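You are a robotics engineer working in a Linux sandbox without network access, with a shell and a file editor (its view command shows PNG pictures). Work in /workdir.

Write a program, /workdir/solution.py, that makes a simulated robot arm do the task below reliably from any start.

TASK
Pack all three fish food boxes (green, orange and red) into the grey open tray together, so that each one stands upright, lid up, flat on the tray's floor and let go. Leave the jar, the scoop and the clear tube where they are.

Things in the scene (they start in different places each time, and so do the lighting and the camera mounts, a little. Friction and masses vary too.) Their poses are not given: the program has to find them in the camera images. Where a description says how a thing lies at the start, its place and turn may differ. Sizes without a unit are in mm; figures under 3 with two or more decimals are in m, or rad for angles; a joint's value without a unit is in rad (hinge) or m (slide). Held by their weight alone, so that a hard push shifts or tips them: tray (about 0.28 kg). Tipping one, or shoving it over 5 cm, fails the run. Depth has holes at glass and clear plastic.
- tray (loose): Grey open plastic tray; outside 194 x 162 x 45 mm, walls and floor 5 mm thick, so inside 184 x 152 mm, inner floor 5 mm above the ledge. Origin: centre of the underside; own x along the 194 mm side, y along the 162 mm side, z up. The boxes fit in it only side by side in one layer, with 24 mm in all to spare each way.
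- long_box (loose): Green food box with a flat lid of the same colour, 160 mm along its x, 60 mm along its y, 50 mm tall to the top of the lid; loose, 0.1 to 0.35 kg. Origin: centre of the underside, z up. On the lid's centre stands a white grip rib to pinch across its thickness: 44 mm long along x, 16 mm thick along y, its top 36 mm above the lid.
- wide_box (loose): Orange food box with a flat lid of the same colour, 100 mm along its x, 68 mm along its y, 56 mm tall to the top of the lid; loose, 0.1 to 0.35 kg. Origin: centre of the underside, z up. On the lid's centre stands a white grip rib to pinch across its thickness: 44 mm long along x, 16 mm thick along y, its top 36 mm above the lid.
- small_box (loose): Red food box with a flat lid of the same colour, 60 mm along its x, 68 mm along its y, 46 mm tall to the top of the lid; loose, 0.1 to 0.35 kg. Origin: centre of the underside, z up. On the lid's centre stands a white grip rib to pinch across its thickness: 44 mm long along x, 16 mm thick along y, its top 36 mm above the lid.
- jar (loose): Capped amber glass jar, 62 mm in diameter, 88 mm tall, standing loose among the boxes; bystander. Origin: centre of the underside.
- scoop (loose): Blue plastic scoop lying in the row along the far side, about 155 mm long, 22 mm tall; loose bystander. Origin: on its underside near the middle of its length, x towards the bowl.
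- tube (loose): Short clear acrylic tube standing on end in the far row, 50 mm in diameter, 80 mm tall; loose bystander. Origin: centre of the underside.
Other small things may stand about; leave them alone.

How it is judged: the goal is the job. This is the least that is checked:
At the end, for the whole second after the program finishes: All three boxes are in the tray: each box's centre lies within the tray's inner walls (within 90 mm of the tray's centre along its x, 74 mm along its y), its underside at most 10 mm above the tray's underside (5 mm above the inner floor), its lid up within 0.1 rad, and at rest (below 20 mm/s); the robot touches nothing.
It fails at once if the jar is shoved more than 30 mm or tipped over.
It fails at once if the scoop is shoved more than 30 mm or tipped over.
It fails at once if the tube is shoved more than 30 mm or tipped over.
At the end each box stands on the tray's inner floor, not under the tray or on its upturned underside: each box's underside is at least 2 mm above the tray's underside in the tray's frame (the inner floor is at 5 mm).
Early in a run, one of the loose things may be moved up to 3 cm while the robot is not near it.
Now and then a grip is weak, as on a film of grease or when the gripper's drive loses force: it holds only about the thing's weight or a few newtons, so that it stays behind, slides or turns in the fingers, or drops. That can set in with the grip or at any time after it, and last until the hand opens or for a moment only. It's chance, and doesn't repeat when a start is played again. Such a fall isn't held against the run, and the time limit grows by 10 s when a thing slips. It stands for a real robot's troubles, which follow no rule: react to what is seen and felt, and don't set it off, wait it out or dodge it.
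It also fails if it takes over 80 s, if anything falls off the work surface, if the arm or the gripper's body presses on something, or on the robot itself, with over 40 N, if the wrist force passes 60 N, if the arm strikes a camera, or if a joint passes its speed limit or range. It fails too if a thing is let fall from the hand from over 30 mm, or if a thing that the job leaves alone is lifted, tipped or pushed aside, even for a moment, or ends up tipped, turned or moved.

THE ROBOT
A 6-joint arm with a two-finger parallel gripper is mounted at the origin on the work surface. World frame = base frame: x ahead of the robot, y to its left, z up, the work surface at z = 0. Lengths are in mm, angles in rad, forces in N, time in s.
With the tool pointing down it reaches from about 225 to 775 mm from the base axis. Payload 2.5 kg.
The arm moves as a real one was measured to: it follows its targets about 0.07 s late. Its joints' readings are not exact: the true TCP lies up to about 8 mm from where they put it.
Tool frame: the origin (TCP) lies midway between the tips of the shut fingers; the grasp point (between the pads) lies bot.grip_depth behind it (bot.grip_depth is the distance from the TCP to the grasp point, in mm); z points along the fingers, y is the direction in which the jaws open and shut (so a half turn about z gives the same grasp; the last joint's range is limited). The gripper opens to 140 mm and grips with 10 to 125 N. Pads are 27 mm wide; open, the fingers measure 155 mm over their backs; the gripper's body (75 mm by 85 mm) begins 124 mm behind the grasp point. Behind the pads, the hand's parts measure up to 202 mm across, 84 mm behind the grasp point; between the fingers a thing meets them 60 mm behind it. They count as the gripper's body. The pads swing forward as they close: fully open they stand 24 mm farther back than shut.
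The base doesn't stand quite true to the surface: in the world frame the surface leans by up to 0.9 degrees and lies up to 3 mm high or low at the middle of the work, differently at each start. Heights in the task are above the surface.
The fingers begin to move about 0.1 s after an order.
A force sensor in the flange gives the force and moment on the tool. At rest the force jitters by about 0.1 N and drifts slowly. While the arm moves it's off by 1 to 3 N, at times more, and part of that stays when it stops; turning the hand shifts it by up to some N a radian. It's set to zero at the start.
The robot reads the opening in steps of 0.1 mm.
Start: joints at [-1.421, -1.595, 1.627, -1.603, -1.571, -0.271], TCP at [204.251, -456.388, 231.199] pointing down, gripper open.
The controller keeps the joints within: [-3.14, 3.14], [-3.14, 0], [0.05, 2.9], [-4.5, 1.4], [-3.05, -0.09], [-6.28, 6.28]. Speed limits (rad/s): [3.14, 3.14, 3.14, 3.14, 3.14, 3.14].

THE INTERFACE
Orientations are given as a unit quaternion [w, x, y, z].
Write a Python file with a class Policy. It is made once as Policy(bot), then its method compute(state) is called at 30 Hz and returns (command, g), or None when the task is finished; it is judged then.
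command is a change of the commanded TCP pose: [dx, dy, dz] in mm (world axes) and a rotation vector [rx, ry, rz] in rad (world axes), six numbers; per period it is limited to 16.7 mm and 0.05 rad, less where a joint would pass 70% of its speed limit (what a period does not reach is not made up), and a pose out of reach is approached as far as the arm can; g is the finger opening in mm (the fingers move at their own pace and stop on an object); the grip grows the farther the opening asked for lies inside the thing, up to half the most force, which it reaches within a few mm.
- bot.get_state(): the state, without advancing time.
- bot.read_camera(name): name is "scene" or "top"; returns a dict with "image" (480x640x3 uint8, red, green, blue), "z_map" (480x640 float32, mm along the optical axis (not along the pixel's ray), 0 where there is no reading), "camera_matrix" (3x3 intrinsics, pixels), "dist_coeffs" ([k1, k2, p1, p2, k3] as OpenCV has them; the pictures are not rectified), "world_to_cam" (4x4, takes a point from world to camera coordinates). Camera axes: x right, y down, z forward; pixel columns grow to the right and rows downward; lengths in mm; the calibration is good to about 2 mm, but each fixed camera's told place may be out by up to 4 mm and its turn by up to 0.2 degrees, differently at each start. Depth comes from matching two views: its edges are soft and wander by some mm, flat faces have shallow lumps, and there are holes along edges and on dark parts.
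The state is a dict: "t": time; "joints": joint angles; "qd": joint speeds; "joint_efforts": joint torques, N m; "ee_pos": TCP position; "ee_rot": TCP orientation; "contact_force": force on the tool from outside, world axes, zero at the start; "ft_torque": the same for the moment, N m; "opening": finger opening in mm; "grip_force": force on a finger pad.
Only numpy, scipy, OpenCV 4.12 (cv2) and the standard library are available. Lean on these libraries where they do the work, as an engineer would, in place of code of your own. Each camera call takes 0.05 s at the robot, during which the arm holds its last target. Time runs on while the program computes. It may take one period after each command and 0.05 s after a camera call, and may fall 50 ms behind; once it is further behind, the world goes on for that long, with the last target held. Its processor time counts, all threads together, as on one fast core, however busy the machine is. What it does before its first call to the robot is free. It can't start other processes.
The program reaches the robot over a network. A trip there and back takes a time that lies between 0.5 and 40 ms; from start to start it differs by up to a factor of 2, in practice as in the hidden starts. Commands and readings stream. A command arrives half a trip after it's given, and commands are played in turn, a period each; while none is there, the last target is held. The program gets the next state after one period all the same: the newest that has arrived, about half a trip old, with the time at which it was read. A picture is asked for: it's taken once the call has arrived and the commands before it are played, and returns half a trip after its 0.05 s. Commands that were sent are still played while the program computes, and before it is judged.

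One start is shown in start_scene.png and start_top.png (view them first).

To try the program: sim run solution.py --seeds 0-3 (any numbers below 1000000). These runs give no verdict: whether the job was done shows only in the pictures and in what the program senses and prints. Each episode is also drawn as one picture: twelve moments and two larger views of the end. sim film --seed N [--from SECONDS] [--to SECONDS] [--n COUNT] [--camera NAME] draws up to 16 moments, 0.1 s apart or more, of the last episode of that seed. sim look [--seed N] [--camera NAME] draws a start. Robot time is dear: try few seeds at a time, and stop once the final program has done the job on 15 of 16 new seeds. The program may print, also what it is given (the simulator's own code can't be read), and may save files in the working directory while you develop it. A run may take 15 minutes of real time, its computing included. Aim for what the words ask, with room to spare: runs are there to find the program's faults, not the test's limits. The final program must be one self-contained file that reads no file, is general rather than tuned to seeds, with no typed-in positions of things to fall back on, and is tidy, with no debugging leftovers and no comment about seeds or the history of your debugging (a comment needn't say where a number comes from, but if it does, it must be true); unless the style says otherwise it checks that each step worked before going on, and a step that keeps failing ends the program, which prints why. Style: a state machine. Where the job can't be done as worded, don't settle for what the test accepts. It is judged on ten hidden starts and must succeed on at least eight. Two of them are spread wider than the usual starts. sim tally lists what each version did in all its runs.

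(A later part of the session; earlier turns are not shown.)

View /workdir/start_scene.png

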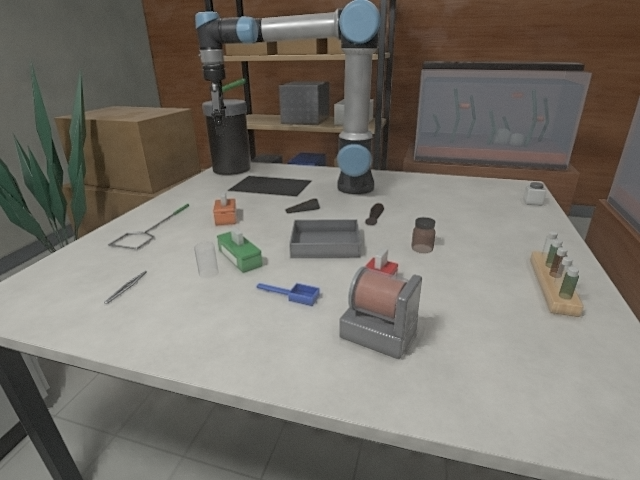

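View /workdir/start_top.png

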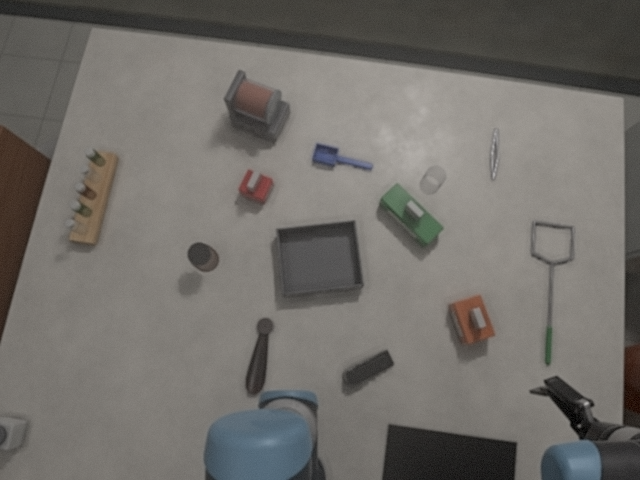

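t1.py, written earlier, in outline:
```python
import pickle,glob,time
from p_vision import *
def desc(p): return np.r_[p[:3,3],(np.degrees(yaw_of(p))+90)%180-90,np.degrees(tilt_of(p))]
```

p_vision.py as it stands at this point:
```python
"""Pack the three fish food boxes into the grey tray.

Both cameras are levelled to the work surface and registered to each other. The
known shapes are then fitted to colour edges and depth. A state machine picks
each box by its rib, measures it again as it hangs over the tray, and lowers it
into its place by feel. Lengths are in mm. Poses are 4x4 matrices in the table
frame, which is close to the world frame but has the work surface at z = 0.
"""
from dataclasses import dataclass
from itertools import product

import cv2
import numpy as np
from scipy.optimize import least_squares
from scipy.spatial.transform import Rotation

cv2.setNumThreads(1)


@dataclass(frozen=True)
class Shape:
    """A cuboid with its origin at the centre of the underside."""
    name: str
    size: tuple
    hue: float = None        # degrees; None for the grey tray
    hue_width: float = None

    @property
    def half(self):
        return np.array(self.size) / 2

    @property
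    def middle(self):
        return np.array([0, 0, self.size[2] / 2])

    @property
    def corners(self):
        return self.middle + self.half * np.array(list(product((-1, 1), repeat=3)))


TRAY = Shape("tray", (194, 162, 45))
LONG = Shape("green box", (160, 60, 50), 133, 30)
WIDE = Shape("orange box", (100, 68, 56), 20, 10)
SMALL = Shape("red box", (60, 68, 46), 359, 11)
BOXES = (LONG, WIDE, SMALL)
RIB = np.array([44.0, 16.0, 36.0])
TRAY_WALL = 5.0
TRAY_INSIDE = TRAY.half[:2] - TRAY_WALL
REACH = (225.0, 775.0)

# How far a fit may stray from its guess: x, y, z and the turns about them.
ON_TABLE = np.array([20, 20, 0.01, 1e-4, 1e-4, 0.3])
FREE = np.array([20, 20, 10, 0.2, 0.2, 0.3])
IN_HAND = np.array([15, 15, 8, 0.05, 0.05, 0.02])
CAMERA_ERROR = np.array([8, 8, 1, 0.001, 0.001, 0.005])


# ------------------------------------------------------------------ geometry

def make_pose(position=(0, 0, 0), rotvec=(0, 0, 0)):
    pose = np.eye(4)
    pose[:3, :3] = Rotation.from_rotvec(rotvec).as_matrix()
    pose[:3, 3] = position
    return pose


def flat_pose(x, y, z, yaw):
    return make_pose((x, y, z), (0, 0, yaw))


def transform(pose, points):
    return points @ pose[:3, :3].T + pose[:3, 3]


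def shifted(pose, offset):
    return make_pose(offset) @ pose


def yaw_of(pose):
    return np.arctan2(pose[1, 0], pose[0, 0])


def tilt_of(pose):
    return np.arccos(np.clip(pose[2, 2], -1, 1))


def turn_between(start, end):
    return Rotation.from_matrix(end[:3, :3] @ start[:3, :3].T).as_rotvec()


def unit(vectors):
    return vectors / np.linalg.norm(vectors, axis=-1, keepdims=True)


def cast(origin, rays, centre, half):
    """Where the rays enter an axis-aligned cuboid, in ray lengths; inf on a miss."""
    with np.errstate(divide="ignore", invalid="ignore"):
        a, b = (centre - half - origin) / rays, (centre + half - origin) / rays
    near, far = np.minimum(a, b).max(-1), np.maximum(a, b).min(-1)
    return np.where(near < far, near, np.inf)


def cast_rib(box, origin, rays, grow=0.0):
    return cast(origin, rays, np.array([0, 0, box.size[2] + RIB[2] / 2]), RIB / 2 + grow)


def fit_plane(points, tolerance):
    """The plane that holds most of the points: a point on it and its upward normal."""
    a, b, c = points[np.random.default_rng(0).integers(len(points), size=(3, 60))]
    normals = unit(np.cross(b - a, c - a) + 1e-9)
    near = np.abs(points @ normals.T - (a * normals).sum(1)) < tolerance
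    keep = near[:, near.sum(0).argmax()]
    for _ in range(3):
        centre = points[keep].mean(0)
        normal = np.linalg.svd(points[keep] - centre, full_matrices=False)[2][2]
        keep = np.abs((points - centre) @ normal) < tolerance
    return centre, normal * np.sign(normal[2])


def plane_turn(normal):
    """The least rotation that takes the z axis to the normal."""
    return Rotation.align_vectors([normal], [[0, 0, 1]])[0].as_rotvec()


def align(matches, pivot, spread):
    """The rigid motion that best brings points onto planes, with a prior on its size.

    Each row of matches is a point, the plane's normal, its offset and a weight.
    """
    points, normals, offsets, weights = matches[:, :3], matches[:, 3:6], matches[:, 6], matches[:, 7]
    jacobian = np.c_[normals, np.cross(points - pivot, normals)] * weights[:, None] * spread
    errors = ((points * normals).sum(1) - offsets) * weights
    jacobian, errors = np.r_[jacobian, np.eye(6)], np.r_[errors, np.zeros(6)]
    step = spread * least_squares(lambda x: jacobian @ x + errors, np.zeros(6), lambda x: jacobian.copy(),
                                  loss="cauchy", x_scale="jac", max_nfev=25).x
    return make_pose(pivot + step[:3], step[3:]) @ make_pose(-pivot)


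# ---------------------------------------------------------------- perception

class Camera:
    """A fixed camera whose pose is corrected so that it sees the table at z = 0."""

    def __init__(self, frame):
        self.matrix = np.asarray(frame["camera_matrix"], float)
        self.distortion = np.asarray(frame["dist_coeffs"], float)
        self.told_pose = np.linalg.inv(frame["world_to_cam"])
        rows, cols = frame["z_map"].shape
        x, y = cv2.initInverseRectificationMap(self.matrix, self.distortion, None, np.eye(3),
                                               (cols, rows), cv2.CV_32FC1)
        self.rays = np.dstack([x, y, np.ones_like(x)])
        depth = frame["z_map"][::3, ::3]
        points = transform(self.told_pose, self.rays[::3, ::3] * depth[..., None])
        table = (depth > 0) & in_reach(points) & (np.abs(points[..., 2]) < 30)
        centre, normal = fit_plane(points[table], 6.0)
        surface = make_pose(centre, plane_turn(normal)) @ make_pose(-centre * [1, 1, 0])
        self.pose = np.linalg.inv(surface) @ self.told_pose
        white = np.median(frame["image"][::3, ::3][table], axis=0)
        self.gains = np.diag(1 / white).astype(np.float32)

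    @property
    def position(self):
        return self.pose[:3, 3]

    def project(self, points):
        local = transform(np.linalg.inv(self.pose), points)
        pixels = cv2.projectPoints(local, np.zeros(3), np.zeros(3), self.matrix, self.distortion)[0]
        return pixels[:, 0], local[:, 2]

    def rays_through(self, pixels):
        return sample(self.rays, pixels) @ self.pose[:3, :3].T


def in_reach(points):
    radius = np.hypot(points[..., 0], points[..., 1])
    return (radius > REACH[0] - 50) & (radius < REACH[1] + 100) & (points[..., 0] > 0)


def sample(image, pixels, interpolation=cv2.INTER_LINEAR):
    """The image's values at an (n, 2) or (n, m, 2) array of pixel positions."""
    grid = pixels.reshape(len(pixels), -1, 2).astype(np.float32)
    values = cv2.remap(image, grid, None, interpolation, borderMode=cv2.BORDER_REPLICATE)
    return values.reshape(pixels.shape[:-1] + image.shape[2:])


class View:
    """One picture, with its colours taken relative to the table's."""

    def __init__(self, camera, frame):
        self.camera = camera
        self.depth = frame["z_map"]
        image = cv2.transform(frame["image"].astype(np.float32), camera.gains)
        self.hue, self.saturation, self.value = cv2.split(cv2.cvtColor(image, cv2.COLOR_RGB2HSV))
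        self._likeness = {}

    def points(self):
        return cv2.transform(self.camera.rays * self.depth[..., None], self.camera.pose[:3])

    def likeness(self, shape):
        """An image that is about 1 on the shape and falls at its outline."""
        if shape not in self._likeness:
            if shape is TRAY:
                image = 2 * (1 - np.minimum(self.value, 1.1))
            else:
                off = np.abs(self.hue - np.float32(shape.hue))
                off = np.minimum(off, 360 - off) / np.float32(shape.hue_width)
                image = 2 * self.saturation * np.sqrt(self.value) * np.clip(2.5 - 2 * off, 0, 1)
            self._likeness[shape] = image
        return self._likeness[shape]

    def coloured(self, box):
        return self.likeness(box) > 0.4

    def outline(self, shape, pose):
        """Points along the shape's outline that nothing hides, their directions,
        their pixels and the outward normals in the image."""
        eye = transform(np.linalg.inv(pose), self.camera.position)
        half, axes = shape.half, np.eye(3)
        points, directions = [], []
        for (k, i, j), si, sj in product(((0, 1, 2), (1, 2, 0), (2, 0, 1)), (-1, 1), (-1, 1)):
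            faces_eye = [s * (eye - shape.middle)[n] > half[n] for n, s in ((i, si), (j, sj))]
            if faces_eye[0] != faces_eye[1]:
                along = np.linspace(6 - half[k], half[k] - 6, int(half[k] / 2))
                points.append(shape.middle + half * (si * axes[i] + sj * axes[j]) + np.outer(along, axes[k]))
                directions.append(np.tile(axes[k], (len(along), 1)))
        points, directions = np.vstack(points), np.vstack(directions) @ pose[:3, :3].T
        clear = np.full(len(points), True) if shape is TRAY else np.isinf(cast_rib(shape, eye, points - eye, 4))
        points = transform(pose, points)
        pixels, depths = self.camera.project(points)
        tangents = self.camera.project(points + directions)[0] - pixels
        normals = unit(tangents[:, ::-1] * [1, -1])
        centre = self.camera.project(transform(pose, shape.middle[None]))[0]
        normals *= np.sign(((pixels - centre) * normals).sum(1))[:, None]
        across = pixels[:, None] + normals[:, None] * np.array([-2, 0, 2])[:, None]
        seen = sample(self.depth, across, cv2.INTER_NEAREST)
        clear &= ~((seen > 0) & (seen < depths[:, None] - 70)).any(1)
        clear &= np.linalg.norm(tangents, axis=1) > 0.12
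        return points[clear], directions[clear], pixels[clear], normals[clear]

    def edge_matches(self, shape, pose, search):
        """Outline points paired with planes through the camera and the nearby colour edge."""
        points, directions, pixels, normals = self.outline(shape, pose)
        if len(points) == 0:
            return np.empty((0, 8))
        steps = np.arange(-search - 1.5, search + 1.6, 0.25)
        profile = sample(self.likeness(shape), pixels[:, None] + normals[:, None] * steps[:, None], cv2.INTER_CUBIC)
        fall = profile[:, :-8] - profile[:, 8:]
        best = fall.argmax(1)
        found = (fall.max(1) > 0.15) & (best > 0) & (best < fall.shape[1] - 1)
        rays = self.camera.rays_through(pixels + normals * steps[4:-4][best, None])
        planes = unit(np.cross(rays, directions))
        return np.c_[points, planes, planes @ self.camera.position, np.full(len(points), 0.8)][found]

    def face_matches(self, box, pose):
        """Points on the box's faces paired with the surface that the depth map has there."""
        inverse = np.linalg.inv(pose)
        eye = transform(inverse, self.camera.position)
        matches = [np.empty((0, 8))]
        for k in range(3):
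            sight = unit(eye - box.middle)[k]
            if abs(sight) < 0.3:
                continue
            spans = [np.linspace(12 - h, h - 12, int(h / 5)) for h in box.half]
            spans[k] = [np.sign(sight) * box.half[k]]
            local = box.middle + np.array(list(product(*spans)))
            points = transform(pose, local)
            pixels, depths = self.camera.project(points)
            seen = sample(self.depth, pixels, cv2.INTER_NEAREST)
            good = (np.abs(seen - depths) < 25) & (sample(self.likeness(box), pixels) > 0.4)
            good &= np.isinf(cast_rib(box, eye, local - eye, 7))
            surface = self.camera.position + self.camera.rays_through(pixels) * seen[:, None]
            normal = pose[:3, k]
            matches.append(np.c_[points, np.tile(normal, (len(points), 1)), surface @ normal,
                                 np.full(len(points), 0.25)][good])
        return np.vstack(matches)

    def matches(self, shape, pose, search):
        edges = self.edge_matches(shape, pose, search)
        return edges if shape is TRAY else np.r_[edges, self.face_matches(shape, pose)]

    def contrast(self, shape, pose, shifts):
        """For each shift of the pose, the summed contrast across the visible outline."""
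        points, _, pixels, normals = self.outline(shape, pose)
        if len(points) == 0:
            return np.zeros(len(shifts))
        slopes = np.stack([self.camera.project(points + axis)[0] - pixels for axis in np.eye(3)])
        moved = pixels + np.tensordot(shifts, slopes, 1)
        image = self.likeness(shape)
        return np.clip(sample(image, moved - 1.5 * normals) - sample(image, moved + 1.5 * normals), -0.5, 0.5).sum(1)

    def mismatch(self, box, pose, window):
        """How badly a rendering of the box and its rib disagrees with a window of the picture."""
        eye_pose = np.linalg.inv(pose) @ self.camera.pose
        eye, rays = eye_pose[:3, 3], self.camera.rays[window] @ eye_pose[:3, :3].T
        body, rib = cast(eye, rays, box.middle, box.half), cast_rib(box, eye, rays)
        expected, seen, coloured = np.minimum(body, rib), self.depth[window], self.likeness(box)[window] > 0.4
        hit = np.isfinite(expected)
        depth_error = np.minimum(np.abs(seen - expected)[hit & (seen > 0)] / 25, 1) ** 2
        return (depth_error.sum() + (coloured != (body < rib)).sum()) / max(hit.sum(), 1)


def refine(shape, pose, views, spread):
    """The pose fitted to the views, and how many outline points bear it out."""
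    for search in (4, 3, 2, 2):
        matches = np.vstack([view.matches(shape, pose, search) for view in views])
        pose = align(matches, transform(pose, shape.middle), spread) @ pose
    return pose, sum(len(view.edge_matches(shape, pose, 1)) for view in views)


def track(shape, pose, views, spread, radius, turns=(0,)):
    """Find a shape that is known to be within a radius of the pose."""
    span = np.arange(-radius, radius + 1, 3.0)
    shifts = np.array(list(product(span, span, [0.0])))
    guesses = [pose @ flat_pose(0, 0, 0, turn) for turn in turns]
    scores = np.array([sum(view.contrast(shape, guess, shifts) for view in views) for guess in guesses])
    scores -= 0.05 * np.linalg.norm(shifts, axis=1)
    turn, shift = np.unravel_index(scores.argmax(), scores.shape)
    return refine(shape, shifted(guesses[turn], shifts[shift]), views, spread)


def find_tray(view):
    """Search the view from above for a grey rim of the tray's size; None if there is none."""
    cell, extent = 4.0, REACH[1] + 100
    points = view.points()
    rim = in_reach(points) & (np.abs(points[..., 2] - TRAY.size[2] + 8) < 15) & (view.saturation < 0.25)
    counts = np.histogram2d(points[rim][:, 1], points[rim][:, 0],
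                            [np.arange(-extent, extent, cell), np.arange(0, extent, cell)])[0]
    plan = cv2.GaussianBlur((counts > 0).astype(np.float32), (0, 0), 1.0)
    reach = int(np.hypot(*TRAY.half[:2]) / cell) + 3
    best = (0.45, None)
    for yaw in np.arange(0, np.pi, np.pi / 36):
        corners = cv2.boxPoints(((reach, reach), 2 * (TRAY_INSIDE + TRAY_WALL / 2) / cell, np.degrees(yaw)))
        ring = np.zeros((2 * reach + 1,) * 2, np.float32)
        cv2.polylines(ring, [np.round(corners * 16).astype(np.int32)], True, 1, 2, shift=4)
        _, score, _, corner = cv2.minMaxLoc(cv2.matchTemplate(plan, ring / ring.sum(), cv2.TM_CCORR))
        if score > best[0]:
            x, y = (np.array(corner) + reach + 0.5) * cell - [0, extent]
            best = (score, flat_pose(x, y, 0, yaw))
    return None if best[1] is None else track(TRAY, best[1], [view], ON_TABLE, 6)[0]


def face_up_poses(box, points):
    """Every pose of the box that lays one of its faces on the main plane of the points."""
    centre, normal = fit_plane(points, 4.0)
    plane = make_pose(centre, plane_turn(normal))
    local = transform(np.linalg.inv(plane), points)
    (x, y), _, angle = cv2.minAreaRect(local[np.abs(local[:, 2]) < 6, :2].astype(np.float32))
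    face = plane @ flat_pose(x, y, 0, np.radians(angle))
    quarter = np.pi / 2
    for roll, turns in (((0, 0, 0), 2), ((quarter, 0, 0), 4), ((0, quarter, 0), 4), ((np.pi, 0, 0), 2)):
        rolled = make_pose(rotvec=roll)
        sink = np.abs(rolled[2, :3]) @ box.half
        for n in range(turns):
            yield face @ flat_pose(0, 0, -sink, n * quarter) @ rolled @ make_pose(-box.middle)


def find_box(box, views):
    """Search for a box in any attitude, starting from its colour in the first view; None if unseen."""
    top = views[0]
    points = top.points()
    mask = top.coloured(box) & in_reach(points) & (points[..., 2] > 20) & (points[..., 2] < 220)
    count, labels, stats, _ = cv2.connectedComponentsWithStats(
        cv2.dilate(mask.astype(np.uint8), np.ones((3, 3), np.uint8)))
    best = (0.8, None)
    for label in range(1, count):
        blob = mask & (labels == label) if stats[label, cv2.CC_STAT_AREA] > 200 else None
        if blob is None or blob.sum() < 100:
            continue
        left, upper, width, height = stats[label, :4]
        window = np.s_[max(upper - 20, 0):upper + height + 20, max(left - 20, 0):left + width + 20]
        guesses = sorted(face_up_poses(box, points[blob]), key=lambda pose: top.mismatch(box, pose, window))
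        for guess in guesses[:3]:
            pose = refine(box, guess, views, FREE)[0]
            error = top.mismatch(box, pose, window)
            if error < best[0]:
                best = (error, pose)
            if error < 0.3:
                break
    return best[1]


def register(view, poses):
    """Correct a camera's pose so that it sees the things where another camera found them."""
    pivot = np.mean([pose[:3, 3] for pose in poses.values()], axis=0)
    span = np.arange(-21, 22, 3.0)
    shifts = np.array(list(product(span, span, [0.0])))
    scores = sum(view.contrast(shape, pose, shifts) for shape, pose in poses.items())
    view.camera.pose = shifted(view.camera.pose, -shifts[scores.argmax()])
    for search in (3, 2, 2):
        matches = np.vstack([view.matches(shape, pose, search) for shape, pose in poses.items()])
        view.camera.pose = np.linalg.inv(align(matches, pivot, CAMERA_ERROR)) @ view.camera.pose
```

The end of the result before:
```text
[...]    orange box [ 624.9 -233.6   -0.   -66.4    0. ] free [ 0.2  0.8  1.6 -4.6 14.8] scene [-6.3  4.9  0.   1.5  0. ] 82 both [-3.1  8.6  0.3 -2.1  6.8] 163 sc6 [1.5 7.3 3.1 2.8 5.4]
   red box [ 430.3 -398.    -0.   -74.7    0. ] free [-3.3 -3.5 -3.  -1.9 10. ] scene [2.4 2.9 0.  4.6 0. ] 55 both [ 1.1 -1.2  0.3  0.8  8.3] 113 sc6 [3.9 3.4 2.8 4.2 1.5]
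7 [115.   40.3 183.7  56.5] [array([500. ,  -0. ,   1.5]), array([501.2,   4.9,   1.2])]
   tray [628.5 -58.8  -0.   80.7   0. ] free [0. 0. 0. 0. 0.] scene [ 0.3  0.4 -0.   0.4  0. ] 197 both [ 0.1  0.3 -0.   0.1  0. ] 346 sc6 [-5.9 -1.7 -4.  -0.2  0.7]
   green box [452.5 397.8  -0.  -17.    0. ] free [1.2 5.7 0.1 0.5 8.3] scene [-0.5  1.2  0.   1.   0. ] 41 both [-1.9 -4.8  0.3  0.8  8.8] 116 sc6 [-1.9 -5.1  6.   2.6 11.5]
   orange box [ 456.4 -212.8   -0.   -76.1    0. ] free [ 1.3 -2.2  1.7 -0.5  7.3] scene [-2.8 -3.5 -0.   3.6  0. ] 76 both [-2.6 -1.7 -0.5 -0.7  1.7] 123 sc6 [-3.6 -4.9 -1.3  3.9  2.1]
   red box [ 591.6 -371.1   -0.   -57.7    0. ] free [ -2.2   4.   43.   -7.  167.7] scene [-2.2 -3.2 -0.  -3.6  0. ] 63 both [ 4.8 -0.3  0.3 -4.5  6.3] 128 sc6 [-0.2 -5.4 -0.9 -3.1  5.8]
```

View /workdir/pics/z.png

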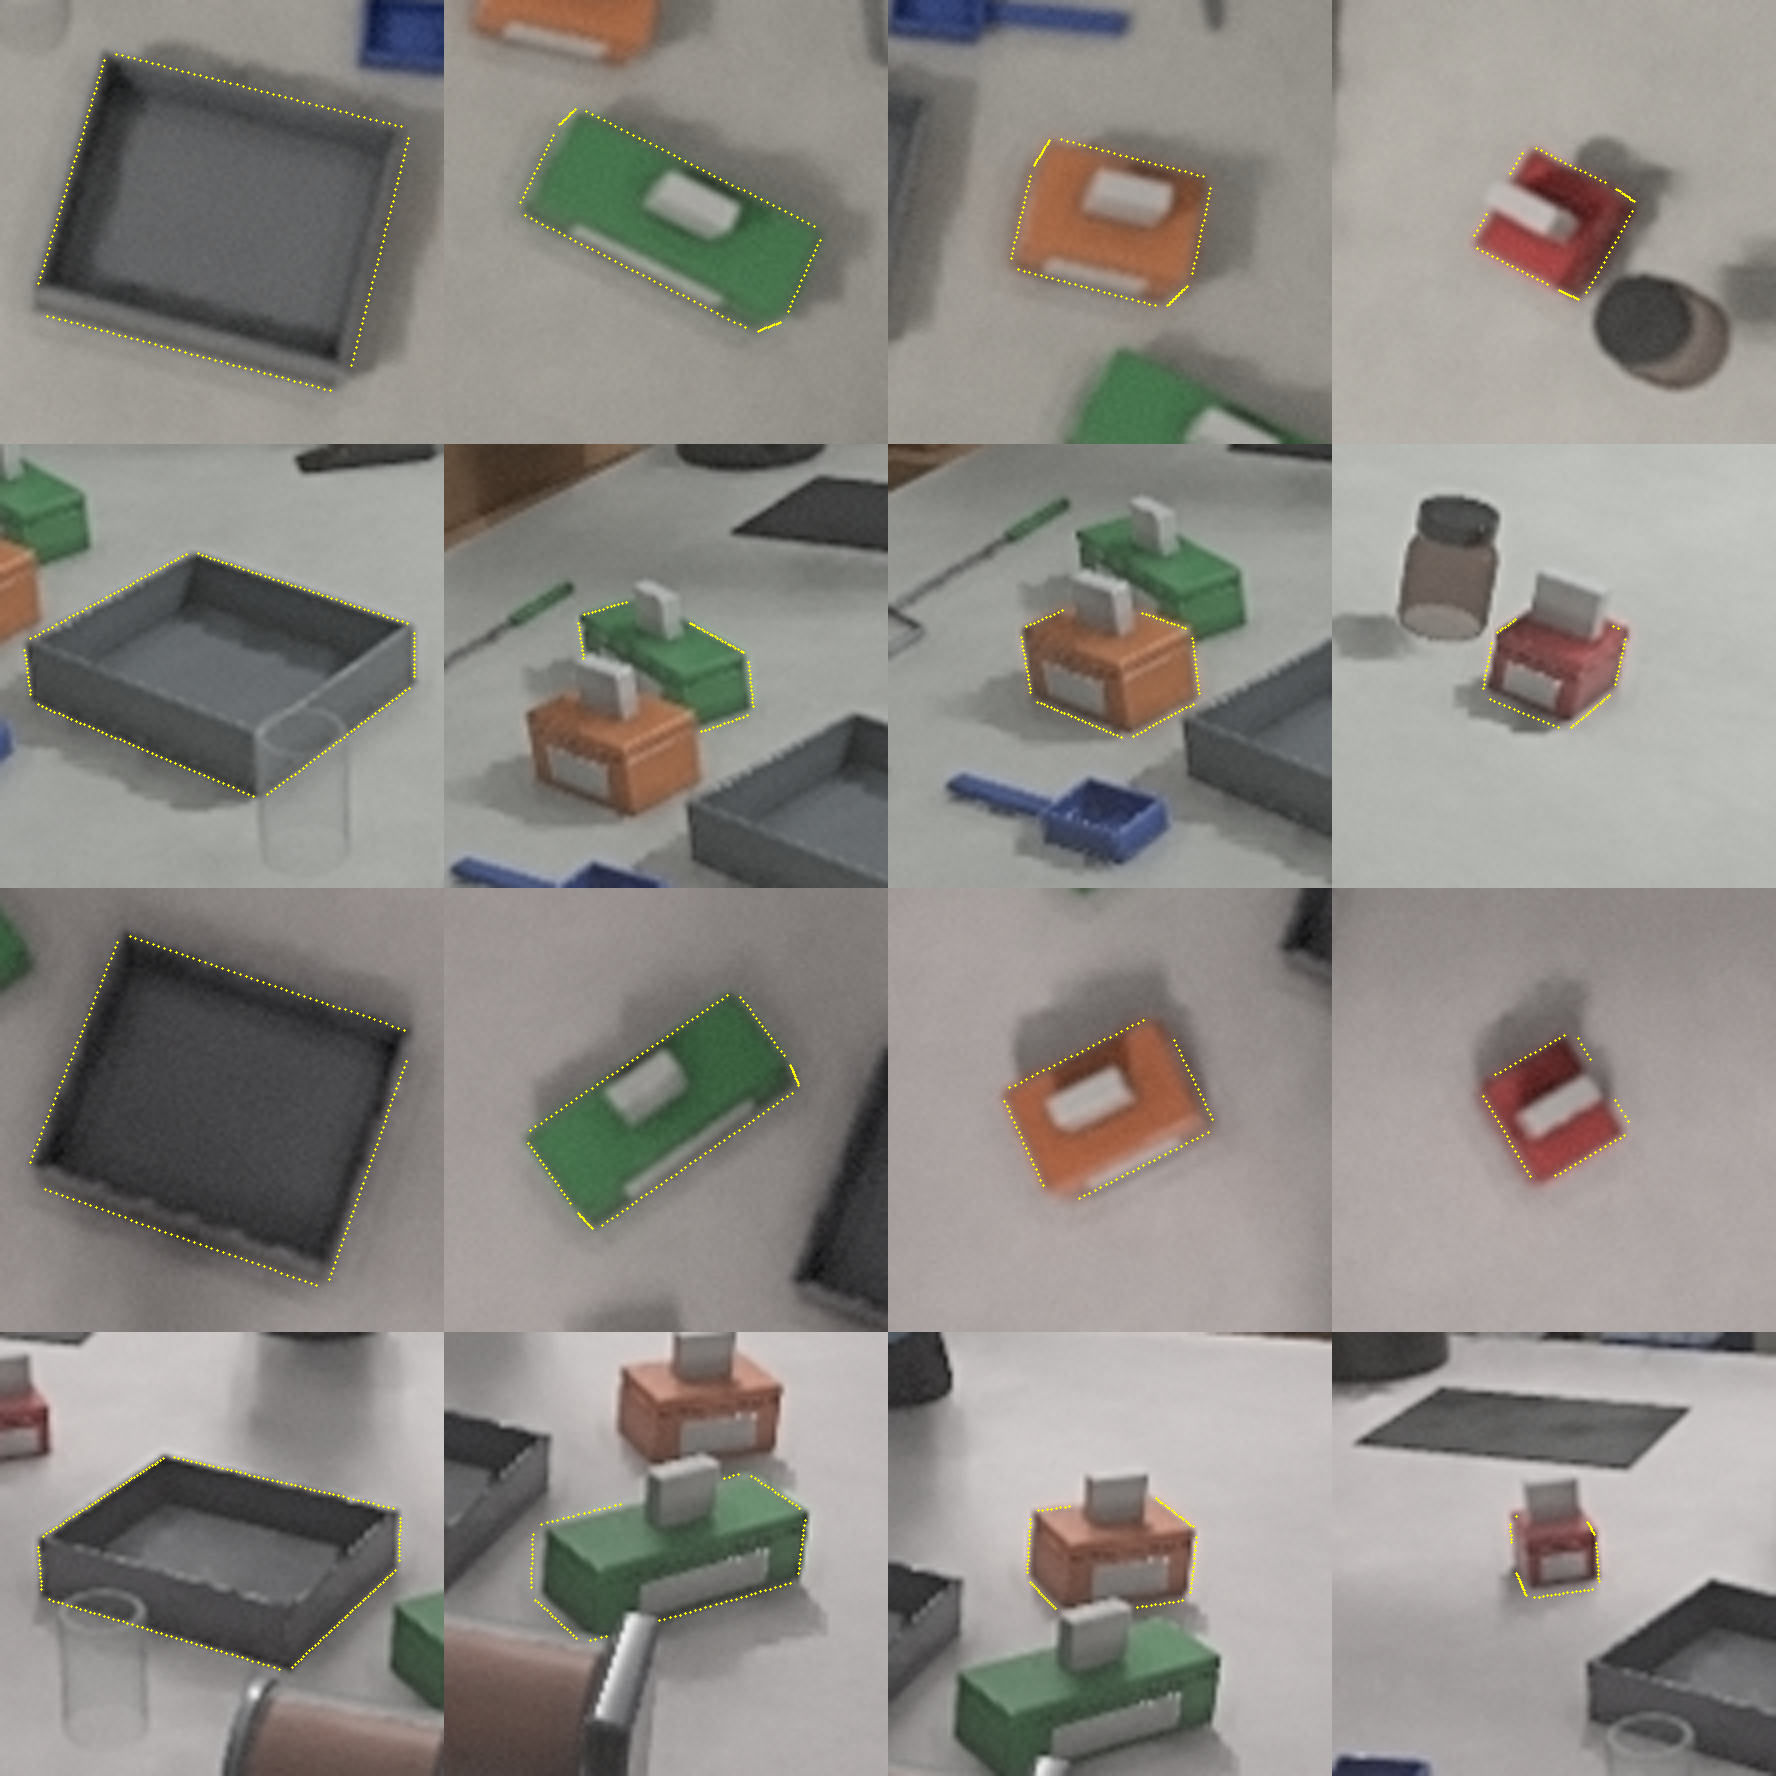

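```bash
cd /workdir; cat > t2.py <<'E'
from t1 import *
rows=[]
for i in (2,4):
    f=sorted(glob.glob('data/cap_*.pkl'))[i]
    d=pickle.load(open(f,'rb'))
    fr=[d[c][0] for c in('top','scene')];C=[Camera(x) for x in fr];V=[View(c,x) for c,x in zip(C,fr)]
    P={b:find_box(b,V[:1]) for b in BOXES}
    for v,x in zip(V,fr):
        r=[]
        for s,p in P.items():
            c=v.camera.project(transform(p,s.middle[None]))[0][0].round().astype(int);w=np.s_[c[1]-30:c[1]+30,c[0]-32:c[0]+32]
            r+= [x['image'][w][:,:,::-1], cv2.cvtColor(np.clip(v.likeness(s)[w]*220,0,255).astype(np.uint8),cv2.COLOR_GRAY2BGR)]
        rows.append(np.hstack(r))
cv2.imwrite('pics/z.png',cv2.resize(np.vstack(rows),None,fx=5,fy=5,interpolation=cv2.INTER_NEAREST))
E
python3 t2.py
```

View /workdir/pics/z.png

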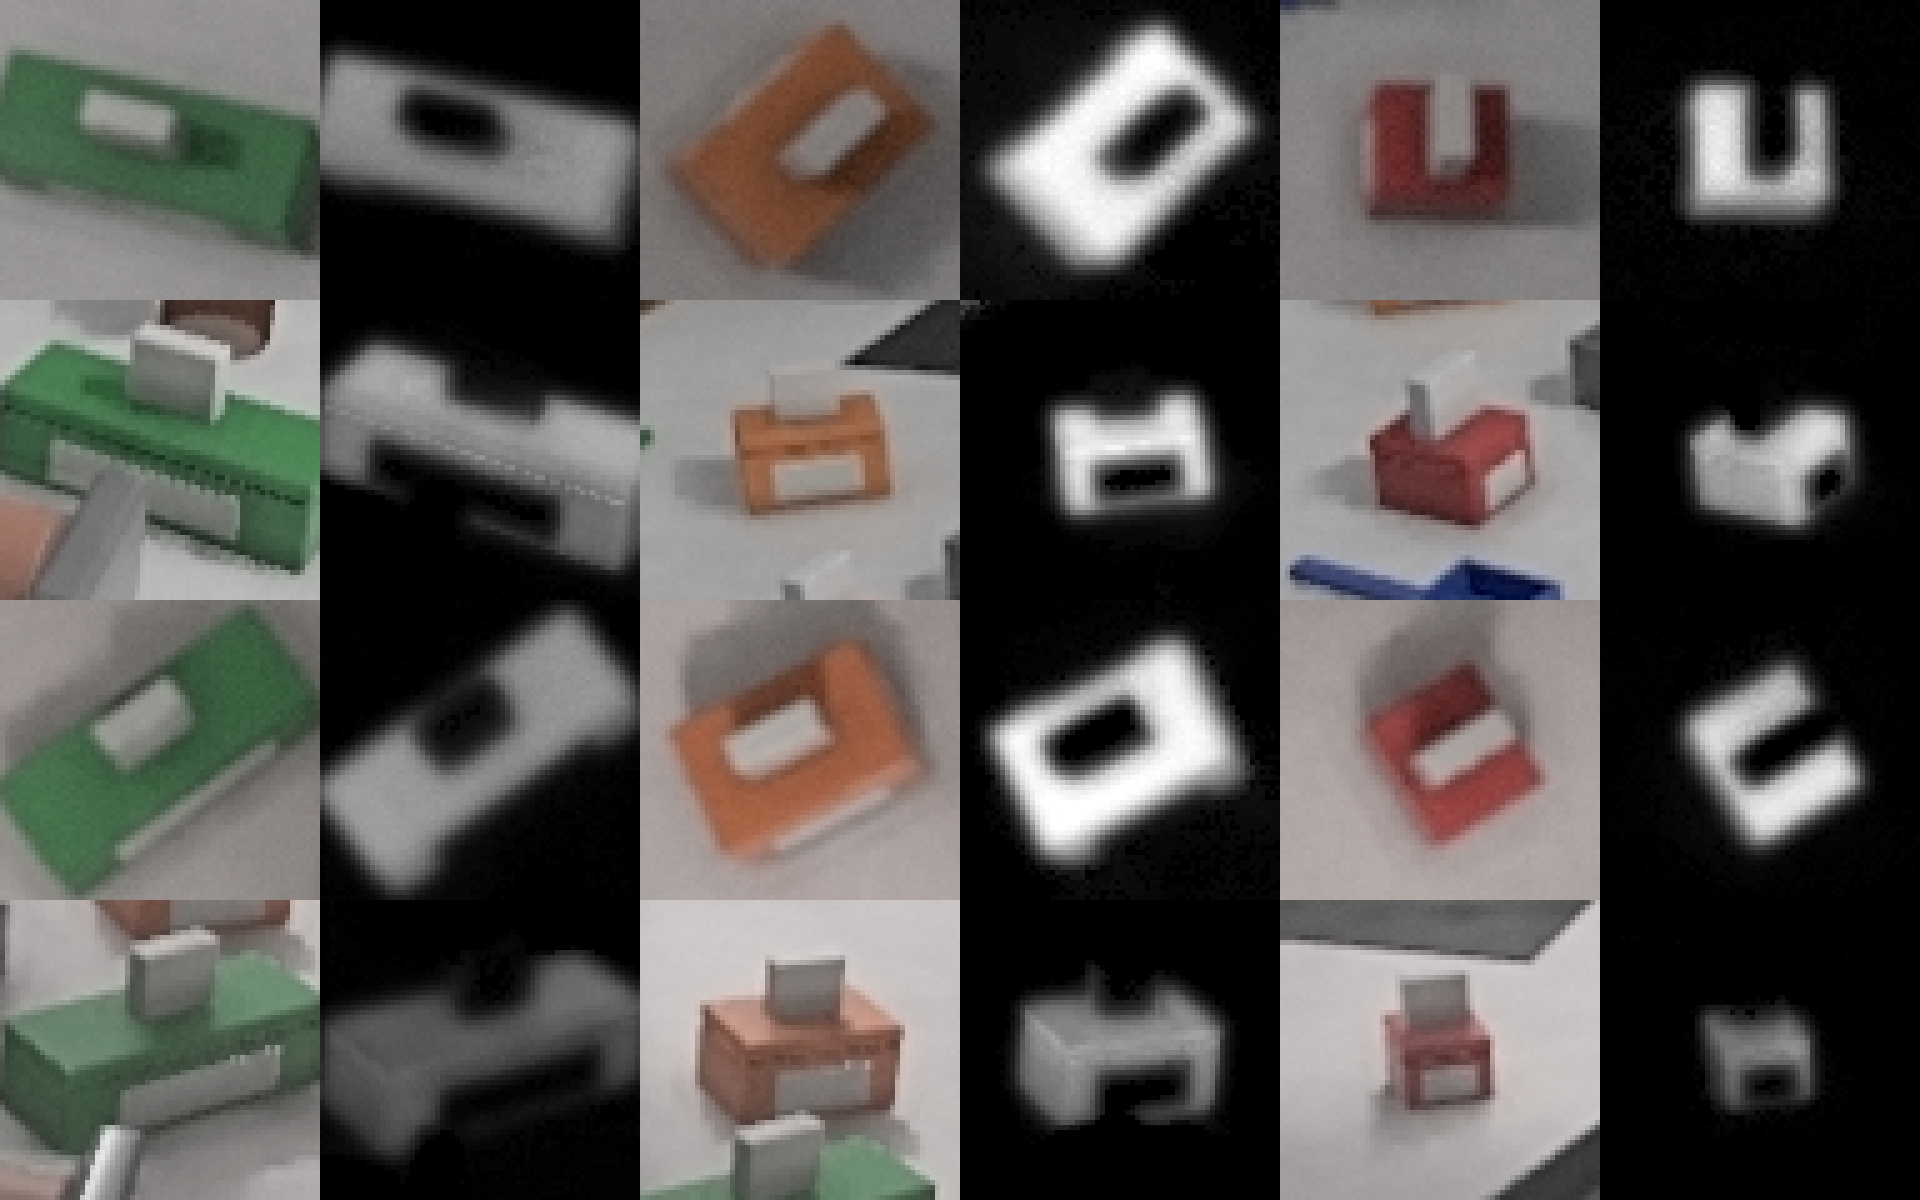

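```bash
cd /workdir; python3 - <<'E'
s=open('p_vision.py').read()
s=s.replace('''        image = cv2.transform(frame["image"].astype(np.float32), camera.gains)
        self.hue, self.saturation, self.value = cv2.split(cv2.cvtColor(image, cv2.COLOR_RGB2HSV))''','''        self.image = cv2.transform(frame["image"].astype(np.float32), camera.gains)
        self.hue, self.saturation, self.value = cv2.split(cv2.cvtColor(self.image, cv2.COLOR_RGB2HSV))''')
s=s.replace('''                points.append(shape.middle''','''                if shape is not TRAY and k == 0 and sj < 0 and abs(unit(eye)[1]) < 0.5:
                    along = along[np.abs(along) > 0.7 * half[k]]  # the label runs into this edge
                points.append(shape.middle''')
a=s.index("        steps = np.arange(-search - 1.5");b=s.index("        planes = unit(np.cross(rays")
s=s[:a]+'''        steps = np.arange(-search - 2, search + 2.1, 0.25)
        across = pixels[:, None] + normals[:, None] * steps[:, None]
        likeness = sample(self.likeness(shape), across)
        colour = sample(self.image, across, cv2.INTER_CUBIC)
        fall = np.maximum(likeness[:, :-16] - likeness[:, 16:], 0)
        strength = fall * np.linalg.norm(colour[:, 5:-11] - colour[:, 11:-5], axis=2)
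        best = strength.argmax(1)
        found = (strength.max(1) > 0.015) & (best > 0) & (best < strength.shape[1] - 1)
        rays = self.camera.rays_through(pixels + normals * steps[8:-8][best, None])
'''+s[b:]
s=s.replace("(sample(self.likeness(box), pixels) > 0.4)","(sample(self.likeness(box), pixels) > 0.15)")
s=s.replace("np.full(len(points), 0.25)","np.full(len(points), 0.4)")
s=s.replace("return self.likeness(box) > 0.4","return self.likeness(box) > 0.33").replace("self.likeness(box)[window] > 0.4","self.coloured(box)[window]")
open('p_vision.py','w').write(s)
E
cat >> t1.py <<'E'
E
cat > t3.py <<'E'
from t1 import *
import collections
R=collections.defaultdict(list)
for i,f in enumerate(sorted(glob.glob('data/cap_*.pkl'))):
    d=pickle.load(open(f,'rb'))
    fr=[d[c][0] for c in('top','scene')];C=[Camera(x) for x in fr];V=[View(c,x) for c,x in zip(C,fr)]
    P={TRAY:find_tray(V[0])}
    for b in BOXES:
        p=find_box(b,V[:1]);P[b]=refine(b,flat_pose(*p[:2,3],0,yaw_of(p)),V[:1],ON_TABLE)[0]
    register(V[1],P)
    for s,p in P.items():
        p=refine(s,p,V,ON_TABLE)[0]
        for k,v in enumerate(V):
            m=v.edge_matches(s,p,2);loc=transform(np.linalg.inv(p),m[:,:3])
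            sg=np.sign(((m[:,:3]-transform(p,s.middle))*m[:,3:6]).sum(1));e=(m[:,6]-(m[:,:3]*m[:,3:6]).sum(1))*sg
            for nm,mk in(('top',loc[:,2]>s.size[2]-1),('bot',loc[:,2]<1),('vert',(loc[:,2]>1)&(loc[:,2]<s.size[2]-1))): R[s.name,k,nm]+=list(e[mk])
            if s!=TRAY:
                m=v.face_matches(s,p);e=m[:,6]-(m[:,:3]*m[:,3:6]).sum(1)
                up=m[:,5]>.9; sg=np.sign(((m[:,:3]-transform(p,s.middle))*m[:,3:6]).sum(1))
                if up.any():R[s.name,k,'lid'].append(e[up].mean())
                if (~up).any():R[s.name,k,'side'].append((e*sg)[~up].mean())
for k,v in sorted(R.items()):
    if v:print(k,len(v),np.percentile(v,[16,50,84]))
E
OMP_NUM_THREADS=1 python3 t1.py; python3 t3.py
```

```text
0 [136.2  45.6 225.7  61. ] [array([500. ,  -0. ,   3.1]), array([502.1,   4. ,  -6.3])]
   tray [570.3  -1.1  -0.  -87.1   0. ] free [0. 0. 0. 0. 0.] scene [ 1.1  2.6 -0.  -1.   0. ] 164 both [ 0.1  1.9 -0.  -0.4  0. ] 288 sc6 [-41.6 -15.5 -23.4  -2.    2. ]
   green box [ 343.8 -287.2    0.    14.3    0. ] free [ 0.4 -0.5  0.1 -0.   1.2] scene [-7.1 -3.8  0.   0.5  0. ] 55 both [-0.5 -0.6  0.5  0.4  0.8] 112 sc6 [-6.5 -4.4  0.4  0.5  1.3]
   orange box [535.2 382.4  -0.   -8.    0. ] free [ 2.1  1.   0.4 -1.   3.6] scene [0.  0.7 0.  0.1 0. ] 72 both [ 1.8  0.   2.4 -0.7  2.9] 144 sc6 [ 3.1 -0.1  3.7  0.1  2.8]
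   red box [ 576.9 -242.4   -0.   -75.2    0. ] free [ 4.6  1.   2.3 -0.5  8.2] scene [-2.9 -3.7 -0.   2.6  0. ] 61 both [ 2.7 -0.2  0.9  2.5  3.6] 91 sc6 [-2.7 -5.3 -0.7  2.4  3.4]
1 [128.6  43.7 219.7  70.3] [array([500. ,   0. ,   2.7]), array([490.5,  -1.8,   3. ])]
   tray [671.2 -92.8  -0.   73.4   0. ] free [0. 0. 0. 0. 0.] scene [ 0.8  0.6 -0.  -0.3  0. ] 185 both [ 0.3  0.2 -0.  -0.1  0. ] 281 sc6 [-6.  -2.  -4.6 -0.7  0.7]
   green box [ 494.8 -362.9   -0.    61.     0. ] free [ 1.3 -0.9 -1.   0.2  1.9] scene [ 0.5  0.4  0.  -1.5  0. ] 59 both [ 1.6 -0.9  0.3 -0.5  3.1] 136 sc6 [ 3.3  0.8  1.7 -2.1  3.3]
   orange box [ 643.9 -311.    -0.    73.3    0. ] free [ 0.7 -2.2 -1.5 -0.   3.4] scene [-3.  -3.   0.  -0.8  0. ] 88 both [ 0.4 -0.3  1.8 -0.3  2. ] 157 sc6 [-0.7 -0.9  1.4 -1.5  2.4]
   red box [526.5 402.2  -0.   62.5   0. ] free [ 2.2  1.7 -1.8 -0.8  5.1] scene [-6.4  2.   0.   2.   0. ] 60 both [-0.7 -0.6  3.5 -0.9  2.2] 94 sc6 [-0.6  0.4  4.2  2.7  2.9]
2 [111.1  42.  163.1  58.7] [array([500. ,  -0. ,  -1.7]), array([493.1,   2.2,  -7.5])]
   tray [ 481.7 -103.    -0.    76.1    0. ] free [0. 0. 0. 0. 0.] scene [ 0.   0.9 -0.   0.7  0. ] 198 both [ 0.   0.3 -0.   0.1  0. ] 327 sc6 [-10.3  -3.   -5.    0.4   0.7]
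   green box [664.3 269.4   0.   69.9   0. ] free [ 2.4 -1.   0.3  0.8  4. ] scene [ 0.6 -0.6  0.  -0.1  0. ] 100 both [ 2.7 -1.1  0.5  0.4  4. ] 182 sc6 [ 3.3 -1.   0.8 -0.3  3.8]
   orange box [ 395.  -386.7   -0.   -55.7    0. ] free [-3.7 -3.4 -0.2  0.3  5.6] scene [-1.4 -2.2  0.  -0.3  0. ] 62 both [ 0.   0.2  0.8 -0.6  1.7] 130 sc6 [ 1.  -0.   1.1 -0.4  2.1]
   red box [ 663.7 -225.8    0.    -5.8    0. ] free [ 0.7  1.   2.1 -0.2  7.4] scene [-1.8  1.3 -0.  -0.5  0. ] 45 both [ 1.6  1.2 -1.8 -0.8  7.5] 98 sc6 [ 0.3  1.6 -2.1 -2.8  6.7]
3 [115.2  43.8 143.3  55. ] [array([500. ,   0. ,  -4.4]), array([501.5,  -6.2,  -6.5])]
   tray [567.   55.7  -0.  -74.5   0. ] free [0. 0. 0. 0. 0.] scene [ 0.2  0.8 -0.   0.1  0. ] 156 both [-0.   0.4 -0.   0.1  0. ] 266 sc6 [-8.3 -0.9 -4.6  0.1  0.2]
   green box [474.3 244.5   0.   21.6   0. ] free [-0.5  1.   0.7  0.   1.7] scene [-0.5  0.1  0.  -1.8  0. ] 61 both [-0.   0.   1.1 -1.1  1.1] 140 sc6 [ 1.1  0.3  2.4 -2.   2.4]
   orange box [ 367.7 -201.7   -0.    74.7    0. ] free [ 1.2 -0.5 -1.7  0.1  1. ] scene [-1.6 -1.4  0.  -3.7  0. ] 68 both [ 2.2 -0.1  0.8 -0.8  2.7] 126 sc6 [ 1.9 -2.6  0.8 -0.3  3.9]
   red box [690.  211.6  -0.  -78.8   0. ] free [-2.2  1.7  5.9 -4.3  8.3] scene [-3.6 -1.8 -0.  -3.6 -0. ] 11 both [ 0.4  2.4  3.7 -5.  10.4] 56 sc6 [ 2.3 -1.7 -0.5 -0.2  1.2]
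4 [117.4  46.7 129.6  55.6] [array([500.,  -0.,  -3.]), array([499.7,  -0.2,   1.1])]
   tray [561.8  58.   -0.   75.4   0. ] free [0. 0. 0. 0. 0.] scene [ 0.6 -0.2 -0.   0.2  0. ] 189 both [ 0.2 -0.1 -0.   0.1  0. ] 298 sc6 [-7.1 -2.8 -4.5  0.6  0.9]
   green box [620.9 268.   -0.  -48.1   0. ] free [ 0.6  1.4 -0.4  0.4  2.2] scene [-0.6  1.6  0.   2.8  0. ] 73 both [0.8 1.1 0.1 0.6 2.3] 161 sc6 [0.5 1.7 0.3 3.7 2.4]
   orange box [407.9 262.9   0.  -58.3   0. ] free [-0.4  0.5  0.5  0.5  1.1] scene [ 0.1  0.1  0.  -0.2  0. ] 51 both [ 1.2  0.3  0.9 -0.3  1.7] 105 sc6 [ 3.8  1.8  1.6 -1.3  5.9]
   red box [ 388.5 -175.4    0.   -55.2    0. ] free [ 2.9  0.8 -0.5  0.   4. ] scene [-12.5  -6.2   0.   -2.   -0. ] 39 both [ 5.7 -2.4  4.7 -0.8 10. ] 71 sc6 [ 2.8  1.   4.5 -2.7  5.7]
5 [112.4  46.8 178.   59.8] [array([500. ,   0. ,   3.3]), array([506.3,   0.7,   2.4])]
   tray [476.6 132.7  -0.   82.2   0. ] free [0. 0. 0. 0. 0.] scene [-1.3  4.6 -0.   1.   0. ] 153 both [-0.6  2.6 -0.  -0.8  0. ] 206 sc6 [-5.7  2.3 -4.8 -1.3  2.6]
   green box [ 550.5 -340.1   -0.   -12.3    0. ] free [ 0.1  0.1 -1.3 -0.2  1.3] scene [ 0.6 -2.8 -0.   2.7  0. ] 90 both [ 0.9 -0.2 -0.7  0.3  2.1] 155 sc6 [ 1.1 -1.2 -0.2  2.1  4.1]
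   orange box [606.8 323.6  -0.   42.5   0. ] free [ 2.7 -1.  -3.1 -0.7  2.8] scene [-0.7 -0.6 -0.  -1.5  0. ] 56 both [ 1.1  1.4 -0.8 -1.3  3.2] 140 sc6 [ 0.7  0.4 -1.6 -3.   4. ]
   red box [420.9 396.4  -0.   83.8   0. ] free [ 1.4  1.7 -0.6  2.4  3.8] scene [ 1.7 -0.5 -0.   2.   0. ] 66 both [ 3.9  1.3 -1.1  1.   5.3] 111 sc6 [ 5.8  1.8 -2.4  0.7  8.4]
6 [109.5  45.5 213.6  56.1] [array([500. ,  -0. ,   3.4]), array([501.1,  -1.2,  -1.6])]
   tray [511.  -29.5  -0.   85.8   0. ] free [0. 0. 0. 0. 0.] scene [ 0.9 -0.4 -0.   0.2  0. ] 198 both [ 0.5 -0.4 -0.   0.1  0. ] 329 sc6 [-3.9 -1.8 -2.4 -0.4  0.7]
   green box [523.7 216.2  -0.   -1.    0. ] free [ 0.4  2.  -1.   0.1  2.7] scene [-6.4  1.5  0.  -0.1  0. ] 73 both [-4.2  1.7  0.4  0.2  2.7] 145 sc6 [-4.8  1.9  3.5  0.1  0.7]
   orange box [ 615.1 -226.    -0.   -68.4    0. ] free [-1.1  0.8 -2.2  1.   3.4] scene [-0.5 -1.4 -0.   1.2  0. ] 80 both [ 1.6  0.5 -0.1 -0.1  2.7] 152 sc6 [ 1.4 -0.7 -0.7  1.1  3.6]
   red box [ 430.1 -396.     0.   -77.3    0. ] free [ 0.3 -0.7 -0.1  1.6  3.5] scene [-4.9 -1.4  0.   5.2 -0. ] 54 both [-3.7 -1.6  2.   2.6  6.3] 98 sc6 [-4.4 -1.2  1.8  5.2  2. ]
7 [116.1  44.  227.2  56.8] [array([500. ,  -0. ,   1.5]), array([501.9,   4.4,   1. ])]
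   tray [628.6 -58.7  -0.   80.6   0. ] free [0. 0. 0. 0. 0.] scene [ 0.1  0.7 -0.   0.2  0. ] 191 both [-0.   0.3 -0.   0.1  0. ] 328 sc6 [-7.7 -2.1 -4.9 -0.2  0.3]
   green box [452.6 399.6  -0.  -16.6   0. ] free [ 0.8  1.3 -1.1 -0.   2.2] scene [ 1.1 -0.1  0.   0.3  0. ] 59 both [1.  1.2 0.1 0.3 2.5] 154 sc6 [-0.1 -2.6  3.1  0.5  6.2]
   orange box [ 452.  -214.5    0.   -76.7    0. ] free [3.8 1.  1.1 0.6 4.5] scene [-0.6 -1.8  0.   2.5  0. ] 80 both [ 1.4 -0.2  0.8  0.8  1.8] 136 sc6 [ 0.  -1.7  0.1  2.5  1.4]
   red box [ 590.5 -371.    -0.   -60.6    0. ] free [ 3.5 -2.5 -3.6 -4.3  7.5] scene [-3.6 -2.4  0.  -2.8  0. ] 66 both [ 0.1 -1.6  1.3 -3.   4.7] 111 sc6 [-2.  -3.1 -0.2 -3.   4. ]
('green box', 0, 'bot') 140 [-2.4 -0.6  0.6]
('green box', 0, 'lid') 8 [-1.1 -0.7  0.5]
('green box', 0, 'side') 2 [-1.2 -0.4  0.4]
('green box', 0, 'top') 472 [-1.7 -0.6  0.6]
('green box', 0, 'vert') 133 [-3.1 -1.8 -0.6]
('green box', 1, 'bot') 209 [-3.5 -2.3 -0.6]
('green box', 1, 'lid') 8 [-0.4  2.3  3.7]
('green box', 1, 'side') 8 [-1.1  0.1  1.1]
('green box', 1, 'top') 287 [-1.2 -0.6  0. ]
('green box', 1, 'vert') 161 [-3.  -1.2 -0. ]
('orange box', 0, 'bot') 152 [-2.4 -0.   1.8]
('orange box', 0, 'lid') 8 [-1.4 -0.8  0.4]
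('orange box', 0, 'side') 4 [-2.2 -1.1 -0. ]
('orange box', 0, 'top') 361 [-1.2 -0.6  0.6]
('orange box', 0, 'vert') 132 [-3.1 -1.8 -0. ]
('orange box', 1, 'bot') 257 [-3.4 -1.6 -0. ]
('orange box', 1, 'lid') 8 [-0.2  1.5  2.9]
('orange box', 1, 'side') 8 [-0.3 -0.2  1.3]
('orange box', 1, 'top') 215 [-2.1 -0.   0.7]
('orange box', 1, 'vert') 219 [-2.9 -1.4 -0. ]
('red box', 0, 'bot') 137 [-2.1 -1.2  0.6]
('red box', 0, 'lid') 8 [-0.2  0.3  1.4]
('red box', 0, 'side') 6 [-1.3 -1.   0.1]
('red box', 0, 'top') 231 [-1.9 -0.6  0.6]
('red box', 0, 'vert') 138 [-3.1 -1.2  0.1]
('red box', 1, 'bot') 186 [-4.  -2.1 -0.6]
('red box', 1, 'side') 7 [-4.  -0.6  0.7]
('red box', 1, 'top') 107 [-1.9 -0.7  0. ]
('red box', 1, 'vert') 155 [-2.4 -0.8  0. ]
('tray', 0, 'bot') 412 [-1.3 -0.   1.2]
('tray', 0, 'top') 738 [-2.4 -0.6  0.6]
('tray', 1, 'bot') 613 [-0.7 -0.   0.7]
('tray', 1, 'top') 734 [-1.8 -0.7  0. ]
('tray', 1, 'vert') 152 [-1.9 -0.7 -0. ]
```

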